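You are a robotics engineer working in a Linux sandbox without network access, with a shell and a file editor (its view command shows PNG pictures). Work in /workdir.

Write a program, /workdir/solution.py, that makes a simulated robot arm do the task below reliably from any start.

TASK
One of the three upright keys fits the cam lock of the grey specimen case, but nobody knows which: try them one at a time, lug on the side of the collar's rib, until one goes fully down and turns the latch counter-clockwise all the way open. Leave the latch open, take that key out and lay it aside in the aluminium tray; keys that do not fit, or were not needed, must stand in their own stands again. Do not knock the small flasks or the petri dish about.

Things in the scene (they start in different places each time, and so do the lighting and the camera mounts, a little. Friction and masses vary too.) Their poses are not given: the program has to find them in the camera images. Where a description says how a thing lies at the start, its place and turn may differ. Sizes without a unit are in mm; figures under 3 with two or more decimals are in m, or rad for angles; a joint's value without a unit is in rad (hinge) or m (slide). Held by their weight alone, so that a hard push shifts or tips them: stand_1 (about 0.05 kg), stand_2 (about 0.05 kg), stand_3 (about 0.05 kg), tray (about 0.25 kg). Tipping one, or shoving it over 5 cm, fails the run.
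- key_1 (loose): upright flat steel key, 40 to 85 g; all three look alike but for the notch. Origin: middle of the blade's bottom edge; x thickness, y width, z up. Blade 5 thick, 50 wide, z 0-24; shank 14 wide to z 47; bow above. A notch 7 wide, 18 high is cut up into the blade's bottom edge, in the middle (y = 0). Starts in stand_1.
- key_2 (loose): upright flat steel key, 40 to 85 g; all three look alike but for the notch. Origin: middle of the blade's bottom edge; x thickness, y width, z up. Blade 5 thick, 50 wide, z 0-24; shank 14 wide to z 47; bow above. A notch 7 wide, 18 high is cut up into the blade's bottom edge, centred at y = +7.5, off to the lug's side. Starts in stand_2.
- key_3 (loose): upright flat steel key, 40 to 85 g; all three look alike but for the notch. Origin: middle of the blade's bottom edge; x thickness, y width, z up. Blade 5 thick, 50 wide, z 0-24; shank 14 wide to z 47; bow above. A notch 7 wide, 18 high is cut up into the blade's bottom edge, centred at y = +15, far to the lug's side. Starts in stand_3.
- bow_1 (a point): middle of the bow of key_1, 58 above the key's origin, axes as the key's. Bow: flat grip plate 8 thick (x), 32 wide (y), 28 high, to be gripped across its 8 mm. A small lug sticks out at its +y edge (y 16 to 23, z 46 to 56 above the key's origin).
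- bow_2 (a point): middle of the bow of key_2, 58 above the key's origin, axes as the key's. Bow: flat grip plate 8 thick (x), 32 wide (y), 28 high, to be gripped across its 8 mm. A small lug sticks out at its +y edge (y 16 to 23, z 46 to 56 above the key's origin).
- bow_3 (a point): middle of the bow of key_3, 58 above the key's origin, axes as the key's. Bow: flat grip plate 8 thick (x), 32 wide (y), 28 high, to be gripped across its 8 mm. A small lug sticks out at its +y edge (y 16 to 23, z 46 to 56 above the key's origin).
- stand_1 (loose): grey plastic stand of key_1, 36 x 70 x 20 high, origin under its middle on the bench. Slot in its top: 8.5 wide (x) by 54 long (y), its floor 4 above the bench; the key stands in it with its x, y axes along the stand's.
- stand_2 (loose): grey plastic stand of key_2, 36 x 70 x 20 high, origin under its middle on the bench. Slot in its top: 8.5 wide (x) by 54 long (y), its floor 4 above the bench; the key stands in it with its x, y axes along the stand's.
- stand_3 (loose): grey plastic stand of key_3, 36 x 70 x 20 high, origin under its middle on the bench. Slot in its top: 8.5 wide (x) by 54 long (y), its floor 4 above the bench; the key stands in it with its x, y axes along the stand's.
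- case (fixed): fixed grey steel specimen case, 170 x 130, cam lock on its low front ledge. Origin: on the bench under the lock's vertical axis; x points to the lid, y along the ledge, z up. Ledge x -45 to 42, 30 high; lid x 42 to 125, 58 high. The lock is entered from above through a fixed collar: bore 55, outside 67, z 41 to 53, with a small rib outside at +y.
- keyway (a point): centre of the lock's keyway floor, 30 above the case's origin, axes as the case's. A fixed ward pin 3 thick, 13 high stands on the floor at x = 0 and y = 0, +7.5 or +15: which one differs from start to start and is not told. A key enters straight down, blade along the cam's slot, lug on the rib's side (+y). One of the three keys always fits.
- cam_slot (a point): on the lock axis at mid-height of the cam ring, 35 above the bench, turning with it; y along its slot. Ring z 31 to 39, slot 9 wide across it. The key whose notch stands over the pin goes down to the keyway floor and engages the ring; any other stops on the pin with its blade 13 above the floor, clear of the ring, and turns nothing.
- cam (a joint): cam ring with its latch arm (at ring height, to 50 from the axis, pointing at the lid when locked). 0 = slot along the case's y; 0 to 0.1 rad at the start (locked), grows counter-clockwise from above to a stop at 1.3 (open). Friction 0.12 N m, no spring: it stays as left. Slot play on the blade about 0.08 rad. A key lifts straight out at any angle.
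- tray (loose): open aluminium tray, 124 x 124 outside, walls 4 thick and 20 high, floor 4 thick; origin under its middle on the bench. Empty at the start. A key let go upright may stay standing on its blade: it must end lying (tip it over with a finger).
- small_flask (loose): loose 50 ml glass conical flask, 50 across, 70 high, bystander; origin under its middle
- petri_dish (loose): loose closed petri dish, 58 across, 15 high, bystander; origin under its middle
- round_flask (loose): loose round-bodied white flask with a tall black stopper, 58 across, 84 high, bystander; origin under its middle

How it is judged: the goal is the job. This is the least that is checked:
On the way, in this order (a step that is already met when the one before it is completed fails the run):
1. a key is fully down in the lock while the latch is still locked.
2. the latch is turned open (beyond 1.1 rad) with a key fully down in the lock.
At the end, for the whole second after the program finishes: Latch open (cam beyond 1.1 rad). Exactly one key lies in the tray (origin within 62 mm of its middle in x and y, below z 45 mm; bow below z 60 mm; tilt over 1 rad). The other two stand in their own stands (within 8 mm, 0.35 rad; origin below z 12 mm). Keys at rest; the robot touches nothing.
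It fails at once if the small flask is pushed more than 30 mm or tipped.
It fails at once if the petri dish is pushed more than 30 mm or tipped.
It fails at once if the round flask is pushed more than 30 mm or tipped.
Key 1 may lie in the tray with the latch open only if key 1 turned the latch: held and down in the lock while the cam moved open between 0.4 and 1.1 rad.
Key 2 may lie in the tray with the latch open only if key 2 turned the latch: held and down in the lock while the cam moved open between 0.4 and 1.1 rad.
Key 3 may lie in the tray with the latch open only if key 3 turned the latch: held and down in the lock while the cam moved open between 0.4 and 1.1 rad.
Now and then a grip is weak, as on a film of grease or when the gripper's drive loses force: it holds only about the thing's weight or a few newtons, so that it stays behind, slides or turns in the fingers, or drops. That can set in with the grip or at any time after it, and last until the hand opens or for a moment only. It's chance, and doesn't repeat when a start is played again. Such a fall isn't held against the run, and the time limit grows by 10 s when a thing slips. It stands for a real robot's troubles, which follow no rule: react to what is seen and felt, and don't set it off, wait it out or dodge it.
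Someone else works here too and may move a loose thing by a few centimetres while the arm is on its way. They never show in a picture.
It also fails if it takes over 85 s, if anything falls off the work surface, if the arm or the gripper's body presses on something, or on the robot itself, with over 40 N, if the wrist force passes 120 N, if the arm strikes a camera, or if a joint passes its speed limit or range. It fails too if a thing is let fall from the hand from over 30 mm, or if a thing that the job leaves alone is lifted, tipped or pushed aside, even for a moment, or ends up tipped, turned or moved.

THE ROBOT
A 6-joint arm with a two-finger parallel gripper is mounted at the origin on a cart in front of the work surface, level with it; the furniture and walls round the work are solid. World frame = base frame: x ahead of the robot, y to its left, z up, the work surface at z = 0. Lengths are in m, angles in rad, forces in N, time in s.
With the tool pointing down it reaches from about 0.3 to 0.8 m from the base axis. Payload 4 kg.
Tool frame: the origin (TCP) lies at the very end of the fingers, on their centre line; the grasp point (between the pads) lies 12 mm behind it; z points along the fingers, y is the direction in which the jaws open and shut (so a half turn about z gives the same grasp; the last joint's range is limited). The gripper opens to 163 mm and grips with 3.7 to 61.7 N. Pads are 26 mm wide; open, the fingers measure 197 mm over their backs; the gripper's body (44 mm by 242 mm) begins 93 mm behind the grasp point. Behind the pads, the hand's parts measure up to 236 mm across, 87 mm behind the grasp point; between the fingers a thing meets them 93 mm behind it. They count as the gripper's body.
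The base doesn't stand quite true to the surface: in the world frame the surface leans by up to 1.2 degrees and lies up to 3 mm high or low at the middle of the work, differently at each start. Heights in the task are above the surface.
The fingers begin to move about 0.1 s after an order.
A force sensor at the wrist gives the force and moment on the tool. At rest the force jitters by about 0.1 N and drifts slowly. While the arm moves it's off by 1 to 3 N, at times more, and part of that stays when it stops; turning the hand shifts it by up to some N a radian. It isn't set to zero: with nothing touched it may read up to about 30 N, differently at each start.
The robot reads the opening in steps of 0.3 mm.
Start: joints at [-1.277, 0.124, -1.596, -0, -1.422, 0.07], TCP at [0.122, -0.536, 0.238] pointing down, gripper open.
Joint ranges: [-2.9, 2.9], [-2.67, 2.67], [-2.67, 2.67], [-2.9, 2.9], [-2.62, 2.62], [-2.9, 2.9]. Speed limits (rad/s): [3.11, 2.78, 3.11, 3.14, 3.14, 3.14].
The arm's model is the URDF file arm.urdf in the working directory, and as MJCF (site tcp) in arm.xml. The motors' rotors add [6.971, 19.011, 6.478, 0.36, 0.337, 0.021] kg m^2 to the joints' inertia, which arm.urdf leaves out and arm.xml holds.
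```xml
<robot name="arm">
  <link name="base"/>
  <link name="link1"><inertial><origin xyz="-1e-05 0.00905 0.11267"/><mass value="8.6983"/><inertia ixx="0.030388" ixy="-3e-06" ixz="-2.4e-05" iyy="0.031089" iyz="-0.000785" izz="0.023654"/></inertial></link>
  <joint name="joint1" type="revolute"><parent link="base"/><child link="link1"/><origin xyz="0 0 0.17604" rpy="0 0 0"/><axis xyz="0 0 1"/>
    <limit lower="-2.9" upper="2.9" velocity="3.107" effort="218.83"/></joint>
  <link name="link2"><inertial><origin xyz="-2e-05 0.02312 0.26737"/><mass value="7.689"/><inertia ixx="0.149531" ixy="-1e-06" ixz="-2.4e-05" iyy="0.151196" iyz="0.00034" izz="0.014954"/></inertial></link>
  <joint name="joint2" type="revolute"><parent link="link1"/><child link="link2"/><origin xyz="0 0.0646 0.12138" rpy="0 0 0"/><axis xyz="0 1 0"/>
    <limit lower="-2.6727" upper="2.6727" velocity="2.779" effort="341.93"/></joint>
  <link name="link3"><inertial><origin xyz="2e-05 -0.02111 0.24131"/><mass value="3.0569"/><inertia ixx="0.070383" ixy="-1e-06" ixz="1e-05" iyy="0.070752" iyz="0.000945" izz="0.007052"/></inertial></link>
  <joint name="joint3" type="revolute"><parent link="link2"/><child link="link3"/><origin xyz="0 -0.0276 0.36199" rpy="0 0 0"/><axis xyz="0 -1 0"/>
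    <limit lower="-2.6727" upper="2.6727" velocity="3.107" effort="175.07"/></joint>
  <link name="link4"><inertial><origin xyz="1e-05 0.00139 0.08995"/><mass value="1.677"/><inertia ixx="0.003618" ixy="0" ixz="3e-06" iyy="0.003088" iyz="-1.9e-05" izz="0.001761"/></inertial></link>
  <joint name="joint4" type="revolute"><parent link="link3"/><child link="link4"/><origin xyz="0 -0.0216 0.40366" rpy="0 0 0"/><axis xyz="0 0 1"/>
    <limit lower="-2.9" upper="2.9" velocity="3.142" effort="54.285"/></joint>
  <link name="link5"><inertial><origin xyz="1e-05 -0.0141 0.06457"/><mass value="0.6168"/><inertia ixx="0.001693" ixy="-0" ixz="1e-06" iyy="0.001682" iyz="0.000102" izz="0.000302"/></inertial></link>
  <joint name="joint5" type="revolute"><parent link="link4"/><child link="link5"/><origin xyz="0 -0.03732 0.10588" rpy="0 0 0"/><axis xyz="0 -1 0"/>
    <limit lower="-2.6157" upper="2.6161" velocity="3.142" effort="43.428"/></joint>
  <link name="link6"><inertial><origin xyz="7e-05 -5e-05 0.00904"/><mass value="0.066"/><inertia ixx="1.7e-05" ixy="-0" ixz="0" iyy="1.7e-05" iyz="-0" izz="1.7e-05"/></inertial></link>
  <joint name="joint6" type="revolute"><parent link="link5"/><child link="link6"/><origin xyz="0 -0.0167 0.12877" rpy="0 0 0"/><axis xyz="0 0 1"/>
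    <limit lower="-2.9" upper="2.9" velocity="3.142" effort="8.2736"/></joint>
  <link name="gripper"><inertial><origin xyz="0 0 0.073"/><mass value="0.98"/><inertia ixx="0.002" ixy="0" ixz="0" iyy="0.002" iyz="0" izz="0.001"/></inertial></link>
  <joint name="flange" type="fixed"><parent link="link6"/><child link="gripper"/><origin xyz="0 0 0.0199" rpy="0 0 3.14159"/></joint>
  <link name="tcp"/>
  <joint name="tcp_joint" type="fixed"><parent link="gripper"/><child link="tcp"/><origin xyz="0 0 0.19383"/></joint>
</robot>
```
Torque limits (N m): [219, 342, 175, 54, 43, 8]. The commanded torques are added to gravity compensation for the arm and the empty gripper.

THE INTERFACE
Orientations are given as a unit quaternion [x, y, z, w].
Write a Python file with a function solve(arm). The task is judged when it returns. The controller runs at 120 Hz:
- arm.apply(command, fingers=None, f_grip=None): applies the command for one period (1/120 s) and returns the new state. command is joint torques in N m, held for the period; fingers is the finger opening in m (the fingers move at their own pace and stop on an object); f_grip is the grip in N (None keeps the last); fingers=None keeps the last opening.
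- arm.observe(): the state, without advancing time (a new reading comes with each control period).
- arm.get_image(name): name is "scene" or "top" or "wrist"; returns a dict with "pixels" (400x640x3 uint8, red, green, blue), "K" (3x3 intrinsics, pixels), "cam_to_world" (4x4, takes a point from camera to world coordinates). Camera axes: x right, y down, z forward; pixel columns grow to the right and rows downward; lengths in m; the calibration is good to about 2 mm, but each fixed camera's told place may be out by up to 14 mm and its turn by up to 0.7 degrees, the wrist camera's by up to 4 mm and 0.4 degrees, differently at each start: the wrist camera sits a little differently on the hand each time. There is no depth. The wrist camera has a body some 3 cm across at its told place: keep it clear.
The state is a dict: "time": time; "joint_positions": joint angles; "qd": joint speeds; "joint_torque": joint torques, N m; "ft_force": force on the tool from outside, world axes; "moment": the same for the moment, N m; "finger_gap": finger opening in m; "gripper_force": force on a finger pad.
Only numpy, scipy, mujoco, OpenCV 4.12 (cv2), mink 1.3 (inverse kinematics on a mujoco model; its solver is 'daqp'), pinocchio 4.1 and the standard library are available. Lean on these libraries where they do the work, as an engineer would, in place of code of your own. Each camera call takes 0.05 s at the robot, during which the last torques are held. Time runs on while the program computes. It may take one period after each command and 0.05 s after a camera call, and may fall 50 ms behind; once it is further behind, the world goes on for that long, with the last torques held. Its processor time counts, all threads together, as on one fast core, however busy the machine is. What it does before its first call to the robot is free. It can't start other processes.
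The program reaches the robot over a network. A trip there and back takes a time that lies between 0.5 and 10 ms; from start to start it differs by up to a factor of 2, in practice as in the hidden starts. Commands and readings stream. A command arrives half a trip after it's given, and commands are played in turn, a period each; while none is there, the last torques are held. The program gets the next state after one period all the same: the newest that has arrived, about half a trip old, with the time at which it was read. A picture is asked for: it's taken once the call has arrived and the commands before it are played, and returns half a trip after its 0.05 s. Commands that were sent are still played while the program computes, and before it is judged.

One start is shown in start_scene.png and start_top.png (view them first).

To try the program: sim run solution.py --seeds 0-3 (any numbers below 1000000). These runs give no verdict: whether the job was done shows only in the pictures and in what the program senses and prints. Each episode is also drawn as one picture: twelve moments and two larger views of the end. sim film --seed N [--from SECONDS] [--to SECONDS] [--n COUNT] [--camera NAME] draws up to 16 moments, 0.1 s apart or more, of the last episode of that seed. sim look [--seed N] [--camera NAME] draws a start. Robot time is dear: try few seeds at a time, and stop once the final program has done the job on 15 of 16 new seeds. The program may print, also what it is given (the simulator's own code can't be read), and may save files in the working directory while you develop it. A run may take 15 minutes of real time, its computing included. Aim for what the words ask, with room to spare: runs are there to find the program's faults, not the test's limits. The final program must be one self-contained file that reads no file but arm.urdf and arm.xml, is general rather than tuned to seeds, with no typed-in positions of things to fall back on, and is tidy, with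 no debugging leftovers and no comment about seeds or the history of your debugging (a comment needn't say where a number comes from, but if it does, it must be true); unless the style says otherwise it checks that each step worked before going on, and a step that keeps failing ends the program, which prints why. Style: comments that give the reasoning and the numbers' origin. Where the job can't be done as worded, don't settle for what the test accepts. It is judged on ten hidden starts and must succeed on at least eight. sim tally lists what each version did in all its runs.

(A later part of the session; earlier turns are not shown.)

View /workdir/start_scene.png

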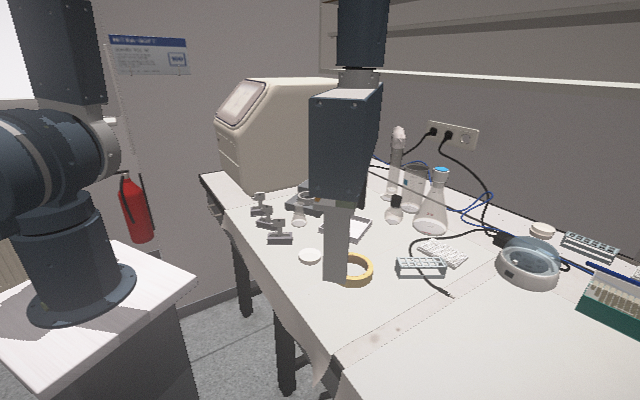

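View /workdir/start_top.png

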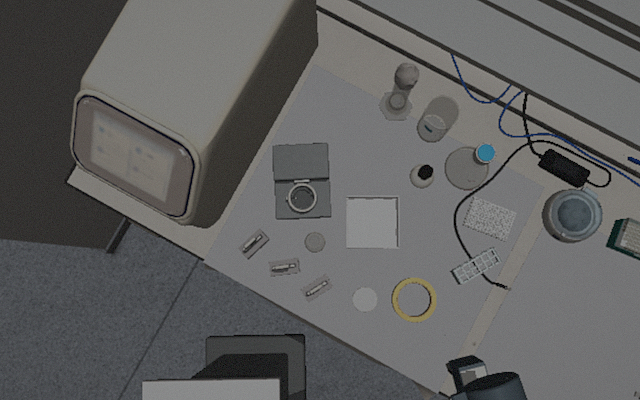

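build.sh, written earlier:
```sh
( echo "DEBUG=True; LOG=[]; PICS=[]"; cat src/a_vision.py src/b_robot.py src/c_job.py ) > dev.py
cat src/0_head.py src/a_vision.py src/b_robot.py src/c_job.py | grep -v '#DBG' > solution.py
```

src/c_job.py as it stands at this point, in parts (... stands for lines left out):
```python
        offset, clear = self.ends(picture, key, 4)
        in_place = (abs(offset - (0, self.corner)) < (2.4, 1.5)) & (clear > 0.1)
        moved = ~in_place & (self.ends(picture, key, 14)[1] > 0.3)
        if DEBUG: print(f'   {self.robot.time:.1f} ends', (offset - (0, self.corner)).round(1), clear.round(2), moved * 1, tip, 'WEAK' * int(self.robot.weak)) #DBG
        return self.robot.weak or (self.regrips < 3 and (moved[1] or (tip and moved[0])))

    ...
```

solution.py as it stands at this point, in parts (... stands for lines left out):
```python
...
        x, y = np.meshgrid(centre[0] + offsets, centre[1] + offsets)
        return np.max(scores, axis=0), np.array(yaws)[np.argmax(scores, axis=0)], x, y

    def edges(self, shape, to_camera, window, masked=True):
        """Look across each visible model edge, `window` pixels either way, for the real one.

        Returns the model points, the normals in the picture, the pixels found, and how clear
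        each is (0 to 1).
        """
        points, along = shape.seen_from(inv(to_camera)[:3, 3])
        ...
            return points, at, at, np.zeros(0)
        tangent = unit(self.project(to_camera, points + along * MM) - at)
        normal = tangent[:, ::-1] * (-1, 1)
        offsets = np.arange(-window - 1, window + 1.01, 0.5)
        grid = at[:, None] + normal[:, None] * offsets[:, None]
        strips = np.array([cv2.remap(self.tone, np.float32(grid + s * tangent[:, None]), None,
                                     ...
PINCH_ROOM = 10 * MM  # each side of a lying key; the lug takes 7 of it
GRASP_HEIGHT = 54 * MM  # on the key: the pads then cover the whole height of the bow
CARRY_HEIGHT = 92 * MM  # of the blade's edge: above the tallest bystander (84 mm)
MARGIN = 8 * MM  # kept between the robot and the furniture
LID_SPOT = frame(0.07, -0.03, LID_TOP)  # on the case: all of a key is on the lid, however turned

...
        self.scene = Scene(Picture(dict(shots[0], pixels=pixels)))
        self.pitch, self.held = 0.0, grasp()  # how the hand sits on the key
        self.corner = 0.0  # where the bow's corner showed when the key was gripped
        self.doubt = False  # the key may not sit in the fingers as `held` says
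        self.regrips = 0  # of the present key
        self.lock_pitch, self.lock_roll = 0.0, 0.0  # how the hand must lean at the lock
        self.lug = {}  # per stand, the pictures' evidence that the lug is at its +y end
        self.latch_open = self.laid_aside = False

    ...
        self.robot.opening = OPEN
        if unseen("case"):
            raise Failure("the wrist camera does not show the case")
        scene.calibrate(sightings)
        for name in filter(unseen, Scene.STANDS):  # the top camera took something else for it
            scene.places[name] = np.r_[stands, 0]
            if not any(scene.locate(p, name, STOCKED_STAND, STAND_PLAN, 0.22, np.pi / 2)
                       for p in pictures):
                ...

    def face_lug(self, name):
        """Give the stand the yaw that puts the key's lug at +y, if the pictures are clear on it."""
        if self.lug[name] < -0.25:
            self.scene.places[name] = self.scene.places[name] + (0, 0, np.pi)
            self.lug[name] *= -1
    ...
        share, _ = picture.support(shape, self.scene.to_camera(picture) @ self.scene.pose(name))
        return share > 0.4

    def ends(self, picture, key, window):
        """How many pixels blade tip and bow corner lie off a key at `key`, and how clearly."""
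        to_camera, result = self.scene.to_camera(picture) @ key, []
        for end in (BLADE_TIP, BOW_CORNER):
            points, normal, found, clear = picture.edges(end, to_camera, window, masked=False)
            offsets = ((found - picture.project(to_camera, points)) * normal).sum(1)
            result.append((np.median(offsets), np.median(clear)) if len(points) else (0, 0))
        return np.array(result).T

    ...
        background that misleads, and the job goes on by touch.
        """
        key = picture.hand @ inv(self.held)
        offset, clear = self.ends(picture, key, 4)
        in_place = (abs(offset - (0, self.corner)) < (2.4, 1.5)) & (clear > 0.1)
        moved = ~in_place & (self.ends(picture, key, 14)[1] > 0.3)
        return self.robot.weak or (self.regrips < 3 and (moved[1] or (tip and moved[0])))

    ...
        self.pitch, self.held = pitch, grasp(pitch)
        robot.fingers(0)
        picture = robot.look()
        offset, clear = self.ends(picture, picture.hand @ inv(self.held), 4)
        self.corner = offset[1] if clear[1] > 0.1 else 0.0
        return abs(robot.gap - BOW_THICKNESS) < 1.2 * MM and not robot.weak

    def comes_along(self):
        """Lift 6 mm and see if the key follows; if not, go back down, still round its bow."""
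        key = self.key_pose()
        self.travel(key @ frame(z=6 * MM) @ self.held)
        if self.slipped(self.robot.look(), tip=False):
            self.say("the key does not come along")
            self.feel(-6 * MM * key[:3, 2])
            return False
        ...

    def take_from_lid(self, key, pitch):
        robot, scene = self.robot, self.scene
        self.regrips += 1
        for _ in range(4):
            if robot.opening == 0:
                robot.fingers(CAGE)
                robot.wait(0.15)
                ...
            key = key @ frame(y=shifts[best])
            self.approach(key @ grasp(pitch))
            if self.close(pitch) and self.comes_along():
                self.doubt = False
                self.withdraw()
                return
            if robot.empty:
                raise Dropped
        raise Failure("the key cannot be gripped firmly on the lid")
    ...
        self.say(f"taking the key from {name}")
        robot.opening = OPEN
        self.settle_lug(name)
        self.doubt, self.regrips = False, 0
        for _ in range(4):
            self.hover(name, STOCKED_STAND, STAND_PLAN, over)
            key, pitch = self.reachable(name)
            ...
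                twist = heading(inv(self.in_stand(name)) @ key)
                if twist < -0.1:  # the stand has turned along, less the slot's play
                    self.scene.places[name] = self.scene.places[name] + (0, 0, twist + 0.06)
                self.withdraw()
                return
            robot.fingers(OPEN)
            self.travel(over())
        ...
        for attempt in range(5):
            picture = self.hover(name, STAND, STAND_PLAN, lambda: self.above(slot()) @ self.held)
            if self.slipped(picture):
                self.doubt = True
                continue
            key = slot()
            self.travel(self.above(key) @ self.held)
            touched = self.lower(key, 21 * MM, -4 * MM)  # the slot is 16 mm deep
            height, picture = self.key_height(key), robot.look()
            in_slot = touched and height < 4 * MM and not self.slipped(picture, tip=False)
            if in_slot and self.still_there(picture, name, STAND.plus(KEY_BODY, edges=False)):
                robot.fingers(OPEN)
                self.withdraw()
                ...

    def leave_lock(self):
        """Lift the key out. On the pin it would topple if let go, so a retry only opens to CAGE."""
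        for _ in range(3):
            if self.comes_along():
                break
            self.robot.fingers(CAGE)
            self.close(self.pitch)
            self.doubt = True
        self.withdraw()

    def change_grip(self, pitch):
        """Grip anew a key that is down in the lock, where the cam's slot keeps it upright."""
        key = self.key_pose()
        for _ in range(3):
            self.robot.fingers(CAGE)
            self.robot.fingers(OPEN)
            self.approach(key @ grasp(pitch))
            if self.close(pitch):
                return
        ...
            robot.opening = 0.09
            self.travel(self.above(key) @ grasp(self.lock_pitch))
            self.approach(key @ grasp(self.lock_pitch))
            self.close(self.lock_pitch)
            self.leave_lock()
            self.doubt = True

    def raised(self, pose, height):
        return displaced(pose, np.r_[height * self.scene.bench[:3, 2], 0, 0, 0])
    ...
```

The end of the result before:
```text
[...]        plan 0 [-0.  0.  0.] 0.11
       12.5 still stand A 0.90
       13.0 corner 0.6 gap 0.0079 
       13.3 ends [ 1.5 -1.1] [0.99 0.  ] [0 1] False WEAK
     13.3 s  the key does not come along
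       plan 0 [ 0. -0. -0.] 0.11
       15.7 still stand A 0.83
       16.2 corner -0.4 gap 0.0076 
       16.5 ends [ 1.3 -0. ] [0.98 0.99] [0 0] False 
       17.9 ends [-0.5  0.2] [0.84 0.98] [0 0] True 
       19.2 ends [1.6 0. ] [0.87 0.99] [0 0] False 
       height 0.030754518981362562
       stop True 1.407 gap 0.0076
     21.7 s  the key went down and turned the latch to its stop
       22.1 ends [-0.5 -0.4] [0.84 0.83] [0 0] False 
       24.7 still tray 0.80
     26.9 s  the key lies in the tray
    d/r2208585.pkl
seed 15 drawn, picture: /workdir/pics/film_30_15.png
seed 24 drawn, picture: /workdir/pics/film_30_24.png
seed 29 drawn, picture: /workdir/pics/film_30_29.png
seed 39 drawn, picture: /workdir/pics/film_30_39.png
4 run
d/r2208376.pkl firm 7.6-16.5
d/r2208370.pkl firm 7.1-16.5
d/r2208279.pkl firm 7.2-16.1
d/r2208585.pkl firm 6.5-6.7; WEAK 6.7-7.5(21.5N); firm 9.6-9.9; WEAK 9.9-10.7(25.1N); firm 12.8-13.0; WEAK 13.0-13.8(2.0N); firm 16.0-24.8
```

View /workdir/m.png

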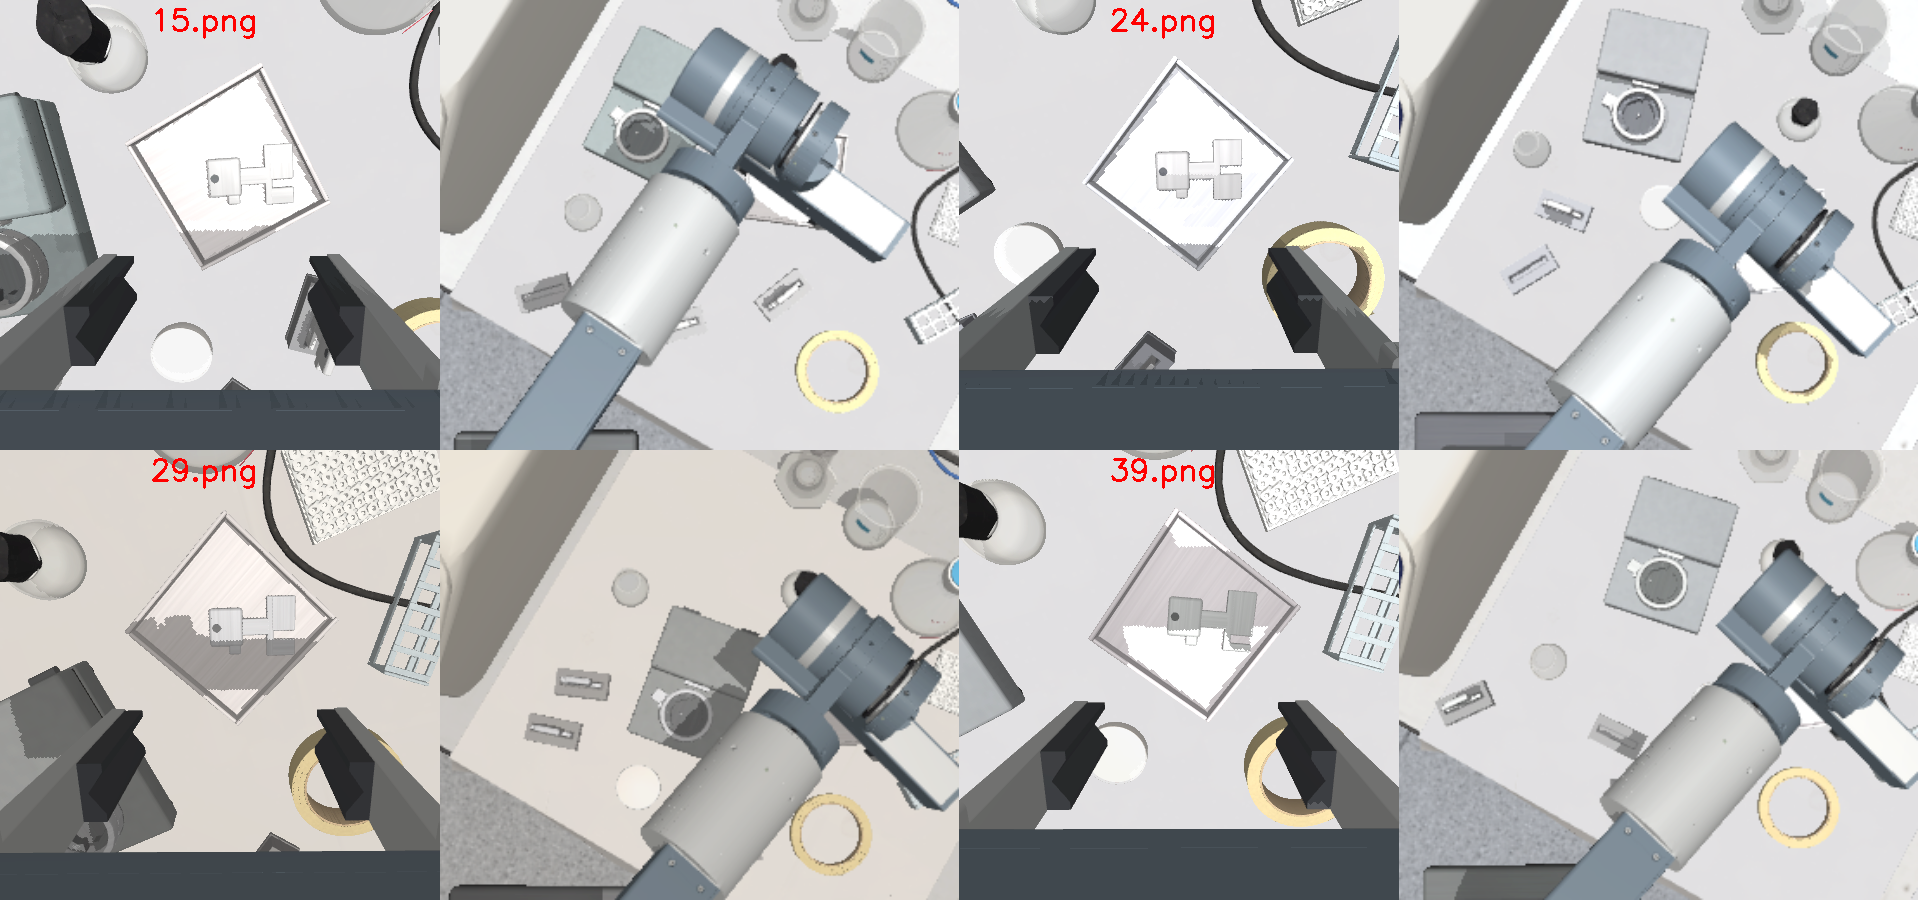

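```bash
cd /workdir; python - <<'E'
s=open('/workdir/src/a_vision.py').read()
s=s.replace("window, masked=True):","window, masked=True, shift=0.0):")
s=s.replace('''        Returns the model points, the normals in the picture, the pixels found, and how clear
        each is (0 to 1).''','''        The window is `shift` pixels off the model edge. Returns the model points, the normals in
        the picture, the pixels found, and how clear each is (0 to 1).''')
s=s.replace("        offsets = np.arange(-window - 1,","        at = at + shift * normal\n        offsets = np.arange(-window - 1,")
open('/workdir/src/a_vision.py','w').write(s)
s=open('/workdir/src/c_job.py').read()
s=s.replace("def ends(self, picture, key, window):","def ends(self, picture, key, window, corner=0.0):")
s=s.replace('''        """How many pixels blade tip and bow corner lie off a key at `key`, and how clearly."""''','''        """How many pixels blade tip and bow corner lie off a key at `key`, and how clearly.

        The corner is expected `corner` pixels off.
        """''')
s=s.replace('''        for end in (BLADE_TIP, BOW_CORNER):
            points, normal, found, clear = picture.edges(end, to_camera, window, masked=False)
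            offsets = ((found - picture.project(to_camera, points)) * normal).sum(1)
''','''        for end, shift in ((BLADE_TIP, 0.0), (BOW_CORNER, corner)):
            points, normal, found, clear = picture.edges(end, to_camera, window, False, shift)
            offsets = ((found - picture.project(to_camera, points)) * normal).sum(1) - shift
''')
s=s.replace('''self.ends(picture, key, 4)
        in_place = (abs(offset - (0, self.corner)) <''','''self.ends(picture, key, 4, self.corner)
        in_place = (abs(offset) <''').replace("self.ends(picture, key, 14)[1]","self.ends(picture, key, 14, self.corner)[1]").replace("(offset - (0, self.corner)).round(1)","offset.round(1)")
s=s.replace('''        offset, clear = self.ends(picture, picture.hand @ inv(self.held), 4)
        self.corner = offset[1] if clear[1] > 0.1 else 0.0
''','''        offset, clear = self.ends(picture, picture.hand @ inv(self.held), 16 if self.doubt else 4)
        self.corner = offset[1] if clear[1] > 0.1 else 0.0
''')
s=s.replace('''            self.robot.fingers(CAGE)
            self.close(self.pitch)
            self.doubt = True
''','''            self.doubt = True
            self.robot.fingers(CAGE)
            self.close(self.pitch)
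''').replace('''            self.close(self.lock_pitch)
            self.leave_lock()
            self.doubt = True
''','''            self.doubt = True
            self.close(self.lock_pitch)
            self.leave_lock()
''').replace('''        self.regrips += 1
        for _ in range(4):''','''        self.doubt, self.regrips = False, self.regrips + 1
        for _ in range(GRIP_TRIES):''').replace('''                self.doubt = False
                self.withdraw()
                return
            if robot.empty''','''                self.withdraw()
                return
            if robot.empty''')
s=s.replace('''        self.doubt, self.regrips = False, 0
        for _ in range(4):''','''        self.doubt, self.regrips = False, 0
        for _ in range(GRIP_TRIES):''')
s=s.replace('''        for _ in range(3):
            if self.comes_along():''','''        for attempt in range(GRIP_TRIES):
            # From the third try on, only a weak grip is a reason to stay.
            if self.comes_along() or (attempt >= 2 and not self.robot.weak):''')
s=s.replace('''        key = self.key_pose()
        for _ in range(3):''','''        key = self.key_pose()
        for _ in range(GRIP_TRIES):''').replace('''        for _ in range(4):
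            self.travel(hand(angle))''','''        for _ in range(GRIP_TRIES):
            self.travel(hand(angle))''').replace('''        for _ in range(3):
            robot.fingers(width''','''        for _ in range(GRIP_TRIES):
            robot.fingers(width''')
s=s.replace("MARGIN = 8 * MM","GRIP_TRIES = 6  # weak grips can come several in a row\nMARGIN = 8 * MM")
s=s.replace("if self.lug[name] < -0.25:","if self.lug[name] < -0.5:  # one good view gives 0.5 to 0.8, shadows up to 0.2")
s=s.replace('''            in_slot = touched and height < 4 * MM and not self.slipped(picture, tip=False)
            if in_slot and self''','''            # In a weak grip the key gives way unfelt: by 4 mm on the slot's floor, 20 beside it.
            offset, clear = self.ends(picture, picture.hand @ inv(self.held), 8, self.corner)
            in_slot = height < 4 * MM and ((touched and not self.slipped(picture, tip=False))
                                           or (clear[1] > 0.5 and abs(offset[1]) < 6))
            if in_slot and self''')
s=s.replace('''        scene.calibrate(sightings)
''','''        scene.calibrate(sightings)
        scene.places["tray"][:2] += (scene.places["case"] - case)[:2]  # the top camera's error
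''')
s=s.replace('self.say("the key does not come along")','self.say("the grip is weak or the key has slid")')
open('/workdir/src/c_job.py','w').write(s)
E
sh build.sh; awk 'length>100{print FILENAME": "FNR}' solution.py; wc -l solution.py; cat solution.py
```

```text
1328 solution.py
"""Try three keys in a cam lock, open the latch with the one that fits and lay it in the tray.

The top camera gives rough places. Three wrist views then fix the camera's mounting error, the
bench's plane and the things' places to about half a millimetre, by matching model edges to the
pictures. Loose things are found anew just before each use, since someone may have moved them.
Whether a key fits is felt: by the height at which it stops in the lock, and by the latch's stop.
A key that has slipped is stood on the case's lid and gripped anew; one that fell is fetched.

Lengths are in m and angles in rad, except in shapes, which are given in mm.
"""
import functools
import itertools

import cv2
import mink
import mujoco
import numpy as np
from scipy.spatial.transform import Rotation

cv2.setNumThreads(1)  # all threads are charged as robot time, so more of them gain nothing
MM = 1e-3


class Failure(Exception):
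    """A step that keeps failing; the text says why."""


class Dropped(Exception):
    """The key has left the fingers."""


# ------------------------------------------------------------------ geometry

def frame(x=0.0, y=0.0, z=0.0, yaw=0.0):
    c, s = np.cos(yaw), np.sin(yaw)
    return np.array([[c, -s, 0, x], [s, c, 0, y], [0, 0, 1, z], [0, 0, 0, 1.0]])


def turned(rotvec, shift=(0, 0, 0)):
    T = np.eye(4)
    T[:3, :3] = cv2.Rodrigues(np.array(rotvec, float))[0]
    T[:3, 3] = shift
    return T


def carry(T, points):
    return points @ T[:3, :3].T + T[:3, 3]


def heading(T):
    return np.arctan2(T[1, 0], T[0, 0])


def wrap(angle):
    return (angle + np.pi) % (2 * np.pi) - np.pi


def unit(v):
    return v / (np.linalg.norm(v, axis=-1, keepdims=True) + 1e-12)


inv = np.linalg.inv

# Keep-out zones round the two pieces of furniture that the arm can meet, on the bench's plane.
# The analyser's front corner, x along its side and y into it: the side was felt with the hand,
# the height with the wrist, and the front with its sloping screen read off a wrist picture.
ANALYSER = frame(0.478, -0.005, 0, np.radians(-29.8))
ANALYSER_FACES = np.array([(0, -1, 0, 0), (-1, 0, 0, 0), (0, 0, 1, -0.39),
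                           (-0.766, 0, 0.643, -0.643 * 0.255)]) @ inv(ANALYSER)
# The measuring cylinder behind the case (axis, radius, height), read off top pictures.
CYLINDER = np.array([0.791, -0.447]), 0.03, 0.24


def furniture_distance(points):
    """At least this far are points from the furniture; negative inside."""
    analyser = (points @ ANALYSER_FACES[:, :3].T + ANALYSER_FACES[:, 3]).max(-1)
    axis, radius, height = CYLINDER
    cylinder = np.maximum(np.linalg.norm(points[..., :2] - axis, axis=-1) - radius,
                          points[..., 2] - height)
    return np.minimum(analyser, cylinder)


class Shape:
    """Sample points on a thing's edges, and the boxes that can hide them. Sizes given in mm.

    A sample is its point, the edge's direction, the normals of the two faces that meet there,
    the radius by which the edge is rounded, and whether it shows as a line when it is not on
    the outline.
    """

    def __init__(self):
        self.rows = np.zeros((0, 14))
        self.boxes = []

    def edge(self, a, b, n1, n2, radius=0.0, crease=False, step=3.0):
        a, b = np.array(a, float), np.array(b, float)
        count = max(2, round(np.linalg.norm(b - a) / step))
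        points = a + np.outer((np.arange(count) + 0.5) / count, b - a)
        rest = np.r_[unit(b - a), n1, n2, radius * MM, crease]
        self.rows = np.vstack([self.rows, np.c_[points * MM, np.tile(rest, (count, 1))]])
        return self

    def box(self, low, high, radius=0.0, crease=False, step=3.0):
        self.boxes.append(np.array([low, high]) * MM)
        core = np.array([np.add(low, radius), np.subtract(high, radius)], float)
        for i, j, k in ((0, 1, 2), (1, 2, 0), (2, 0, 1)):
            for side_j in (0, 1):
                for side_k in (0, 1):
                    ends = core.copy()
                    ends[:, j], ends[:, k] = core[side_j, j], core[side_k, k]
                    n1, n2 = np.eye(3)[j] * (2 * side_j - 1), np.eye(3)[k] * (2 * side_k - 1)
                    self.edge(*ends, n1, n2, radius, crease, step)
        return self

    def rim(self, half_x, half_y, z, step=3.0):
        """The upper edge of a rectangular hollow."""
        for s in (-1, 1):
            self.edge((s * half_x, -half_y, z), (s * half_x, half_y, z), (-s, 0, 0), (0, 0, 1),
                      0, True, step)
            self.edge((-half_x, s * half_y, z), (half_x, s * half_y, z), (0, -s, 0), (0, 0, 1),
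                      0, True, step)
        return self

    def ring(self, r, z, outward, radius):
        for a in np.linspace(0, 2 * np.pi, 60, endpoint=False):
            out, along = np.array([np.cos(a), np.sin(a), 0]), np.array([-np.sin(a), np.cos(a), 0])
            point = out * (r - outward * radius) + (0, 0, z - radius)
            row = np.r_[point * MM, along, out * outward, 0, 0, 1, radius * MM, False]
            self.rows = np.vstack([self.rows, row])
        return self

    def hidden_by(self, low, high):
        self.boxes.append(np.array([low, high]) * MM)
        return self

    def plus(self, other, T=np.eye(4), edges=True):
        """This shape with another one added, which is only shifted (T) or half turned."""
        both = Shape()
        rows = other.rows.copy()
        rows[:, :3] = carry(T, rows[:, :3])
        rows[:, 3:12] = (rows[:, 3:12].reshape(-1, 3) @ T[:3, :3].T).reshape(-1, 9)
        both.rows = np.vstack([self.rows, rows]) if edges else self.rows
        both.boxes = self.boxes + [np.sort(carry(T, b), axis=0) for b in other.boxes]
        return both

    def seen_from(self, eye):
        """Points and directions of the edges that show from `eye`."""
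        p, d, n1, n2 = (self.rows[:, i:i + 3] for i in (0, 3, 6, 9))
        radius, crease = self.rows[:, 12:13], self.rows[:, 13] > 0
        ray = unit(eye - p)
        front1, front2 = (n1 * ray).sum(1) > 0, (n2 * ray).sum(1) > 0
        out = np.cross(d, ray)
        shows = ((front1 != front2) | (crease & front1)) & (np.linalg.norm(out, axis=1) > 0.35)
        out = unit(out) * np.sign(((n1 + n2) * out).sum(1))[:, None]
        p = p + radius * out
        for low, high in self.boxes:  # slab test; the margin keeps a box from hiding its own edges
            margin = 0.3 * MM + 0.35 * radius
            a, b = (low + margin - p) / (ray + 1e-12), (high - margin - p) / (ray + 1e-12)
            enter, leave = np.minimum(a, b).max(1), np.maximum(a, b).min(1)
            shows &= ~((enter < leave) & (leave > 0) & (high - low > 2 * margin).all(1))
        return p[shows], d[shows]


# Sizes are the task's. The rounding of the edges, the thickness of lug and shank, and the 0.4 mm
# by which a stand looks smaller than its size come from wrist pictures.
KEY_BODY = (Shape().box((-2.5, -25, 0), (2.5, 25, 24), 0.7, step=2)
            .box((-2.5, -7, 22), (2.5, 7, 47), 0.7, step=2)
            .box((-4, -16, 44), (4, 16, 72), 2.5, step=2))
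LUG = Shape().box((-3, 13, 46), (3, 23, 56), 1.2, step=1).plus(KEY_BODY, edges=False)
STAND = Shape().box((-17.6, -34.6, 0), (17.6, 34.6, 20), 1.5, step=2).rim(4, 26.7, 20, step=4)
TRAY = Shape().box((-62, -62, 0), (62, 62, 20), step=6).rim(58, 58, 20, step=6)
CASE = (Shape().box((-45, -65, 0), (48, 65, 30), 2, step=5)
        .box((42, -65, 0), (125, 65, 58), 3, step=5)
        .ring(33.5, 53, 1, 2.5).ring(27.5, 53, -1, 1.5))
SLOT_FLOOR = 4 * MM
STOCKED_STAND = STAND.plus(KEY_BODY, frame(z=SLOT_FLOOR))
# Between the fingers a key is seen edge-on, and only its two ends tell where it sits. They are
# placed where they show in wrist pictures of a firmly held key.
BLADE_TIP = Shape().edge((-1, -23.9, 0.7), (1, -23.9, 0.7), (0, -1, 0), (0, 0, -1), 0.7, step=1)
BOW_CORNER = Shape().edge((-1.5, 15.7, 71.5), (1.5, 15.7, 71.5), (0, 1, 0), (0, 0, 1), 0.5, step=1)
# A lying key, from a frame on the bench under its middle with x towards the bow. It rests on
# the blade's edge and the bow's, which is 1.5 mm thicker a side and 44 mm further along.
LYING = frame(-36 * MM, 0, 2.5 * MM) @ turned((0, np.pi / 2 - 1.5 / 44, 0))


def rectangle(x0, x1, half_y):
    return [(x0, -half_y), (x1, -half_y), (x1, half_y), (x0, half_y), (x0, -half_y)]


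def circle(r):
    return [(r * np.cos(a), r * np.sin(a)) for a in np.linspace(0, 2 * np.pi, 25)]


# Flat line drawings for the coarse search: the height they lie at, and their lines (mm).
STAND_PLAN = (20, [rectangle(-18, 18, 35), rectangle(-4, 4, 26)])
TRAY_PLAN = (20, [rectangle(-62, 62, 62), rectangle(-58, 58, 58)])
CASE_PLAN = (45, [rectangle(-45, 125, 65), [(42, -65), (42, 65)], circle(33.5), circle(27.5)])
LYING_PLAN = (6, [[(-36, 0), (-36, s * 25), (-12, s * 25), (-12, s * 7), (8, s * 7), (8, s * 16),
                   (36, s * 16), (36, 0)] for s in (-1, 1)])


# -------------------------------------------------------------------- vision

class Picture:
    """A camera picture. `free` marks the pixels that the hand does not cover."""

    def __init__(self, shot, hand=None, gap=0.0):
        self.K, self.told = np.array(shot["K"]), np.array(shot["cam_to_world"])
        self.hand = hand
        # Contrast is taken relative to this tone, so that an edge counts alike in shadow and in
        # light; the 40 keeps the noise in black parts from counting.
        self.tone = cv2.GaussianBlur(np.float32(shot["pixels"]), (0, 0), 0.7) + 40
        self.free = np.zeros(self.tone.shape[:2], np.uint8)
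        self.free[3:-3, 3:-3] = 1
        if hand is not None:
            # Generous hulls of the fingers and the body, as they show in wrist pictures.
            to_camera = inv(self.told) @ hand
            for side in (-1, 1):
                finger = [(x * MM, side * (gap / 2 + y * MM), z * MM) for x in (-19, 19)
                          for y, z in ((-4, 3), (15, 3), (-4, -95), (32, -95))]
                self.cover(to_camera, finger)
            self.free[int(self.project(to_camera, np.array([[0.024, 0, -0.098]]))[0, 1]):] = 0

    def project(self, to_camera, points):
        p = carry(to_camera, points) @ self.K.T
        return p[:, :2] / p[:, 2:]

    def cover(self, to_camera, points):
        corners = np.int32(self.project(to_camera, np.array(points)).round())
        cv2.fillConvexPoly(self.free, cv2.convexHull(corners), 0)

    def search(self, to_camera, plan, centre, reach, yaws, cell):
        """Match a flat drawing to the picture, seen as from straight above the bench.

        Only the direction of edges counts, so colours and shadows hardly matter. Returns the
        best score (up to 1) and its yaw for every place, and the places' x and y.
        """
        height, lines = plan
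        half = int(max(np.hypot(*p) for line in lines for p in line) * MM / cell) + 2
        steps = int(reach / cell)
        size = 2 * (steps + half) + 1
        x0, y0 = np.array(centre) - (steps + half) * cell
        H = self.K @ to_camera[:3] @ [[cell, 0, x0], [0, cell, y0], [0, 0, height * MM], [0, 0, 1]]
        flat, free = (cv2.warpPerspective(a, H, (size, size),
                                          flags=cv2.WARP_INVERSE_MAP | cv2.INTER_LINEAR)
                      for a in (np.log(self.tone), self.free))
        gx, gy = (cv2.Sobel(flat, cv2.CV_32F, *d, scale=1 / 8) for d in ((1, 0), (0, 1)))
        xx, yy, xy = (gx * gx).sum(2), (gy * gy).sum(2), (gx * gy).sum(2)
        weight = cv2.erode(free, np.ones((3, 3), np.uint8)) / (xx + yy + 0.025 ** 2)
        field = cv2.GaussianBlur(np.dstack([(xx - yy) * weight, 2 * xy * weight]), (0, 0), 0.7)
        pieces = np.array([(a, b) for line in lines for a, b in zip(line, line[1:])], float)
        scores = []
        for yaw in yaws:
            drawing = np.zeros((2 * half + 1, 2 * half + 1, 2), np.float32)
            for a, b in pieces @ frame(yaw=yaw)[:2, :2].T * MM / cell + half:
                angle = 2 * np.arctan2(*(b - a)[::-1])
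                cv2.line(drawing, np.int32(a * 16), np.int32(b * 16),
                         (-np.cos(angle), -np.sin(angle)), shift=4)
            drawing /= np.linalg.norm(drawing, axis=2).sum()
            scores.append(cv2.matchTemplate(field, drawing, cv2.TM_CCORR))
        offsets = np.arange(-steps, steps + 1) * cell
        x, y = np.meshgrid(centre[0] + offsets, centre[1] + offsets)
        return np.max(scores, axis=0), np.array(yaws)[np.argmax(scores, axis=0)], x, y

    def edges(self, shape, to_camera, window, masked=True, shift=0.0):
        """Look across each visible model edge, `window` pixels either way, for the real one.

        The window is `shift` pixels off the model edge. Returns the model points, the normals in
        the picture, the pixels found, and how clear each is (0 to 1).
        """
        points, along = shape.seen_from(inv(to_camera)[:3, 3])
        at = self.project(to_camera, points)
        col, row = np.clip(at, 0, np.array(self.free.shape[::-1]) - 1).astype(int).T
        keep = (self.free[row, col] > 0) | (not masked)
        points, along, at = points[keep], along[keep], at[keep]
        if not len(points):
            return points, at, at, np.zeros(0)
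        tangent = unit(self.project(to_camera, points + along * MM) - at)
        normal = tangent[:, ::-1] * (-1, 1)
        at = at + shift * normal
        offsets = np.arange(-window - 1, window + 1.01, 0.5)
        grid = at[:, None] + normal[:, None] * offsets[:, None]
        strips = np.array([cv2.remap(self.tone, np.float32(grid + s * tangent[:, None]), None,
                                     cv2.INTER_LINEAR, borderMode=cv2.BORDER_REPLICATE)
                           for s in (-1, 0, 1)])
        strips /= strips.mean(axis=(0, 2), keepdims=True)
        profile = strips.mean(0)
        slope = np.linalg.norm(profile[:, 2:] - profile[:, :-2], axis=2)
        drift = np.linalg.norm(strips[2] - strips[0], axis=2)[:, 2:-2] / 2
        before, here, after = slope[:, :-2], slope[:, 1:-1], slope[:, 2:]
        # Clear is a strong change across the edge and little along it.
        clear = here ** 2 / (here ** 2 + 4 * drift ** 2 + 0.03 ** 2)
        clear *= (here >= before) & (here > after)
        near = np.exp(-0.5 * (offsets[2:-2] / (0.7 * window)) ** 2)
        best = np.arange(len(at)), np.argmax(clear * near * here ** 0.25, axis=1)
        peak = 0.25 * (after - before)[best] / ((2 * here - before - after)[best] + 1e-9)
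        offset = offsets[2:-2][best[1]] + np.clip(peak, -0.25, 0.25)
        return points, normal, at + normal * offset[:, None], clear[best]

    def support(self, shape, to_camera):
        """The share of the visible model edges that the picture bears out, and their number."""
        clear = self.edges(shape, to_camera, 1.5)[3]
        return float(clear.sum()) / max(len(clear), 1), len(clear)


def fit(sightings, mean, spread, windows):
    """Move the unknowns from `mean` until model edges lie on picture edges.

    A sighting is (picture, shape, to_camera), the last a function of the unknowns. `spread` is
< truncated lines 311-1018 >
...          self.doubt = attempt > 0  # the first time, the stand may just have been moved
        raise Failure(f"the key does not go into {name}")

    # ---- the lock

    def in_lock(self, angle, roll=0.0):
        """A key just off the keyway's floor; it leans about the middle of the cam ring."""
        return (self.scene.pose("case") @ frame(z=KEYWAY_FLOOR + 0.5 * MM, yaw=angle)
                @ rolled(roll, 5 * MM))

    def plan_lock(self):
        """Near the analyser, lean the hand, and the key in the cam's slot, just enough to pass."""
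        options = sorted((pitch - 2 * roll, pitch, roll) for pitch in (0, 0.06, 0.12, 0.18, 0.24)
                         for roll in np.arange(0, -0.21, -0.02))
        for _, pitch, roll in options:
            keys = [self.in_lock(SLOT_ANGLE)] + [self.in_lock(a, roll) for a in np.arange(16) / 10]
            if all(self.clearance(key @ grasp(pitch)) > MARGIN - 2 * MM for key in keys):
                self.lock_pitch, self.lock_roll = pitch, roll
                return
        raise Failure("the analyser leaves the hand no room to turn a key")

    def insert(self, key):
        """Lower the key over `key` (at bench height); the height at which it stops, or None."""
        # Pause just below the pin's top: a key that slides in the fingers gives no push back.
        if self.lower(key, COLLAR_TOP + 4 * MM, PIN_TOP - 3.5 * MM):
            return self.key_height(key)
        if self.slipped(self.robot.look(), tip=False):
            return None
        if self.feel(key[:3, 2] * (KEYWAY_FLOOR - 4 * MM - self.key_height(key))):
            return self.key_height(key)
        return None

    def leave_lock(self):
        """Lift the key out. On the pin it would topple if let go, so a retry only opens to CAGE."""
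        for attempt in range(GRIP_TRIES):
            # From the third try on, only a weak grip is a reason to stay.
            if self.comes_along() or (attempt >= 2 and not self.robot.weak):
                break
            self.doubt = True
            self.robot.fingers(CAGE)
            self.close(self.pitch)
        self.withdraw()

    def change_grip(self, pitch):
        """Grip anew a key that is down in the lock, where the cam's slot keeps it upright."""
        key = self.key_pose()
        for _ in range(GRIP_TRIES):
            self.robot.fingers(CAGE)
            self.robot.fingers(OPEN)
            self.approach(key @ grasp(pitch))
            if self.close(pitch):
                return
        raise Failure("the key cannot be gripped firmly in the lock")

    def turn(self, angle):
        """Turn the key from `angle` until the latch meets its stop; False if it turns nothing."""
        robot = self.robot
        if self.pitch != self.lock_pitch:
            self.change_grip(self.lock_pitch)
        # The key has just touched the floor: turn it at that height rather than the seen one.
        level = frame(z=self.key_height(self.in_lock(0)) + 0.5 * MM)

        def hand(a):
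            return level @ self.in_lock(a, self.lock_roll) @ self.held

        def pried():
            return robot.gap > BOW_THICKNESS + 1.5 * MM

        def sweep(a, b, seconds, moment, steady):
            return self.follow(lambda u: hand(a + (b - a) * u), seconds,
                               lambda w: abs(w[5]) > moment or pushed(20)(w) or pried(), steady)

        for _ in range(GRIP_TRIES):
            self.travel(hand(angle))
            # The cam takes 0.12 N m, but the sensor drifts by up to 0.4 N m a radian, so only
            # the short slow end is felt finely. With the slot's play the stop comes at 1.38.
            hit = sweep(angle, 1.25, 1.2, 1.2, False) or sweep(1.25, 1.52, 0.65, 0.4, True)
            reached = heading(inv(self.in_lock(0)) @ self.key_pose())
            if not hit:
                self.travel(hand(angle))
                return False
            firm = not pried() and not robot.weak
            angle = reached - 0.09  # back to the middle of the play, where the blade is free
            self.travel(hand(angle))
            if firm and reached > LATCH_STOP + 0.03:
                return True
            self.say("the turn stopped short, gripping the key anew")
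            self.change_grip(self.lock_pitch)
            angle = min(angle, 1.2)
        raise Failure("the latch does not turn to its stop")

    def try_key(self):
        """True once the key has opened the latch, False if it stops on the ward pin."""
        # Corrections (x, y, yaw) to go through if the key lands on the cam ring or the collar.
        nudges = itertools.cycle([(0, 0, 0), (0, 0, -0.04), (0, 0, 0.04), (1.2 * MM, 0, 0),
                                  (-1.2 * MM, 0, 0), (0, 1.2 * MM, 0), (0, -1.2 * MM, 0)])
        x, y, yaw = next(nudges)
        for _ in range(9):
            if self.latch_open:
                return True
            if self.doubt or self.pitch < self.lock_pitch:
                self.regrip(self.lock_pitch)
            key = self.scene.pose("case") @ frame(x, y, 0, SLOT_ANGLE + yaw)
            self.travel(self.above(key) @ self.held)
            if self.slipped(self.robot.look()):
                self.doubt = True
                continue
            height = self.insert(key)
            if height and height < KEYWAY_FLOOR + 4.5 * MM and self.turn(SLOT_ANGLE + yaw):
                self.latch_open = True
                self.say("the key went down and turned the latch to its stop")
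            self.leave_lock()
            if self.latch_open or self.doubt:
                continue
            if not height or self.slipped(self.robot.look()):
                self.doubt = True
            elif abs(height - PIN_TOP) < 2.2 * MM:  # the ring's top is only 4 mm lower
                self.say("the key stops on the ward pin")
                return False
            else:
                self.say(f"the key stops at {height / MM:.0f} mm, lining it up anew")
                x, y, yaw = next(nudges)
        if not self.latch_open:
            raise Failure("the key neither enters the lock nor stops on the pin")
        return True

    # ---- the tray

    def tray_middle(self):
        """The tray's floor, x square to the arm: the hand's long body then clears the flasks."""
        x, y, _ = self.scene.places["tray"]
        return self.scene.on_bench((x, y, np.arctan2(y, x) + np.pi / 2)) @ frame(z=TRAY_FLOOR)

    def lies_in_tray(self):
        self.robot.opening = 0.09
        self.travel(self.above(self.tray_middle() @ frame(y=0.04)) @ grasp())
        return self.scene.find_lying([self.robot.look()], self.scene.places["tray"][:2], 0.04,
                                     [(TRAY_FLOOR, 0)]) is not None

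    def lay_aside(self):
        """Stand the key near one wall, then tip it over between the fingers, which ease it down."""
        def spot():
            return self.tray_middle() @ frame(-0.034)  # half the key's length from the middle

        if self.laid_aside:
            return
        for _ in range(4):
            self.hover("tray", TRAY, TRAY_PLAN, lambda: self.above(spot()) @ self.held)
            key = spot()
            self.travel(self.above(key) @ self.held)
            self.lower(key, 30 * MM if self.doubt else 8 * MM, -6 * MM)
            if self.still_there(self.robot.look(), "tray", TRAY):
                break
            self.withdraw()
        else:
            raise Failure("the tray does not stay in its place")
        for _ in range(2):
            self.robot.fingers(30 * MM)
            # The leading finger lets the bow slip off at about 60 degrees, 64 mm further on.
            for x, z in ((0, 0), (0.025, -0.008), (0.06, -0.008)):
                self.approach(key @ frame(x, 0, z) @ self.held)
            self.withdraw()
            if self.lies_in_tray():
                self.say("the key lies in the tray")
                return
            self.travel(self.above(key) @ self.held)
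        raise Failure("the key is not seen lying in the tray")

    # ---- a fallen key

    def recover(self, name):
        """Get a fallen key back into the fingers, from the bench, the lock or its stand."""
        robot, scene = self.robot, self.scene
        self.say("the key has fallen")
        place, robot.opening = robot.last_held[:2], WIDE
        self.travel(self.raised(robot.target, max(0, 0.15 - robot.hand[2, 3])))
        robot.fingers(WIDE)
        pictures = [self.view(*place, 0.16, np.arctan2(place[1], place[0]) + turn)
                    for turn in (-1.5, 0)]
        # Flat on the bench, with its bow on a stand or the tray's wall, or across the collar.
        key = scene.find_lying(pictures, place, 0.15, [(0, 0), (0.012, 0.3), (0.052, 0.35)])
        if key is not None:
            middle = (inv(scene.pose("tray")) @ key @ (0, 0, 0.036, 1))[:2]
            self.laid_aside = self.latch_open and abs(middle).max() < 0.04
            if not self.laid_aside:
                self.stand_up(key, sum(scene.lug_side(picture, key) for picture in pictures))
        elif min("case", name, key=lambda n: np.hypot(*(scene.places[n][:2] - place))) == name:
            self.pick(name)
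        else:  # it stands in the lock, perhaps aslant: closing on it rights it
            key = self.in_lock(LATCH_STOP if self.latch_open else SLOT_ANGLE, self.lock_roll)
            robot.opening = 0.09
            self.travel(self.above(key) @ grasp(self.lock_pitch))
            self.approach(key @ grasp(self.lock_pitch))
            self.doubt = True
            self.close(self.lock_pitch)
            self.leave_lock()

    def raised(self, pose, height):
        return displaced(pose, np.r_[height * self.scene.bench[:3, 2], 0, 0, 0])

    def can_pinch(self, hand, width):
        """Whether the hand gets there, its open fingers clear of furniture, case and stands."""
        reach = width / 2 + PINCH_ROOM
        fingers = carry(hand, np.array([
            (x, side * y, -z) for x in (-0.016, 0, 0.016) for side in (-1, 1)
            for z in np.arange(0, 0.07, 0.01) for y in (reach, reach + 0.012 + z / 5)]))
        solids = [("case", box) for box in CASE.boxes + [COLLAR]]
        for name, (low, high) in solids + [(name, STAND.boxes[0]) for name in Scene.STANDS]:
            points = carry(inv(self.scene.pose(name)), fingers)
            if ((points > low - 2 * MM) & (points < high + 2 * MM)).all(1).any():
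                return False
        over = self.raised(hand, 0.12)
        return self.clearance(hand, over) > MARGIN and self.route(over) is not None

    def pinch(self, hand, width):
        """From above `hand`, close on a lying key that is `width` wide there."""
        robot = self.robot
        for _ in range(GRIP_TRIES):
            robot.fingers(width + 2 * PINCH_ROOM)
            if not self.approach(self.raised(hand, 0.03)):
                break
            # Down to the bench and just off it again, or a little past a key that is propped up.
            if self.feel(-0.034 * self.scene.bench[:3, 2]):
                self.approach(self.raised(robot.target, MM))
            robot.fingers(0)
            if abs(robot.gap - width) < 2 * MM and not robot.weak:
                return
        raise Failure("the fallen key cannot be gripped")

    def pull_clear(self, key):
        """Draw a lying key by its blade away from whatever crowds its bow."""
        for flip in (0, np.pi):
            hand = key @ pinching(0, 25 * MM, flip)
            if self.can_pinch(hand, BLADE_WIDTH):
                self.travel(self.raised(hand, 0.12))
                self.pinch(hand, BLADE_WIDTH)
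                self.feel(-0.035 * np.r_[unit(key[:2, 2]), 0], speed=0.04)
                self.robot.fingers(BLADE_WIDTH + 2 * PINCH_ROOM)
                raise Dropped  # to be found anew
        raise Failure("the hand cannot get at the fallen key")

    def stand_up(self, key, lug):
        """Pinch a lying key across its bow, swing it upright on the lid and take it from there.

        The hand turns through a right angle. If there is room it leans towards the bow's end
        for the pick-up, so that it need not lie quite flat to set the key down. Either way the
        pads cover the bow beyond z = 57 mm and miss the lug.
        """
        robot = self.robot
        for lean, corner, flip in ((0.4, 70.5, 0), (0.4, 70.5, np.pi), (0, 84, 0)):
            pinch = pinching(lean, corner * MM, flip)
            if self.can_pinch(key @ pinch, BOW_WIDTH):
                break
        else:
            self.pull_clear(key)
        robot.opening = BOW_WIDTH + 2 * PINCH_ROOM
        self.travel(self.raised(key @ pinch, 0.12))
        lug += self.scene.lug_side(robot.look(), key)
        self.pinch(key @ pinch, BOW_WIDTH)
        self.travel(self.raised(key @ pinch, 0.12))
        # At this yaw the arm leans in over free bench, and joint 6 can then take the key
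        # whichever way its lug points.
        spot = self.scene.pose("case") @ LID_SPOT @ frame(yaw=0.67)
        upright_hand = spot @ frame(z=0.1, yaw=flip) @ DOWN
        self.travel(upright_hand)
        self.held = pinch
        self.travel(spot @ frame(z=0.025) @ pinch)
        if not self.lower(spot, 0.012, -0.012):
            raise Failure("the fallen key does not meet the lid")
        robot.grip = 5.0  # ease off first, or the strain from touching down flicks the key over
        robot.wait(0.4)
        robot.fingers(BOW_WIDTH + 2 * PINCH_ROOM)
        robot.grip = GRIP
        self.travel(self.raised(robot.target, 0.06))
        key = spot @ frame(yaw=np.pi * (lug < 0))
        robot.opening = OPEN
        self.travel(upright_hand)
        self.travel(key @ frame(z=0.05) @ grasp())
        self.take_from_lid(key, 0.0)

    # ---- the whole job

    def persist(self, name, step):
        """Do a step with the key from stand `name`, fetching the key again whenever it falls."""
        fallen = False
        for _ in range(4):
            try:
                if fallen:
                    self.recover(name)
                return step()
            except Dropped:
                fallen = True
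        raise Failure("the key keeps falling, or cannot be found again")

    def run(self):
        self.survey()
        self.plan_lock()
        # A key that is awkward to reach comes last, so it is only taken if it is the right one.
        # One of the three does fit: if all stopped on the pin, they get a second try.
        for name in 2 * sorted(Scene.STANDS, key=lambda n: self.plan_grasp(n)[0]):
            self.persist(name, lambda: self.pick(name))
            if self.persist(name, self.try_key):
                return self.persist(name, self.lay_aside)
            self.persist(name, lambda: self.put_back(name))
        raise Failure("none of the three keys goes down in the lock")


def solve(arm):
    try:
        Job(arm).run()
    except Failure as failure:
        print(f"Stopped: {failure}")
```

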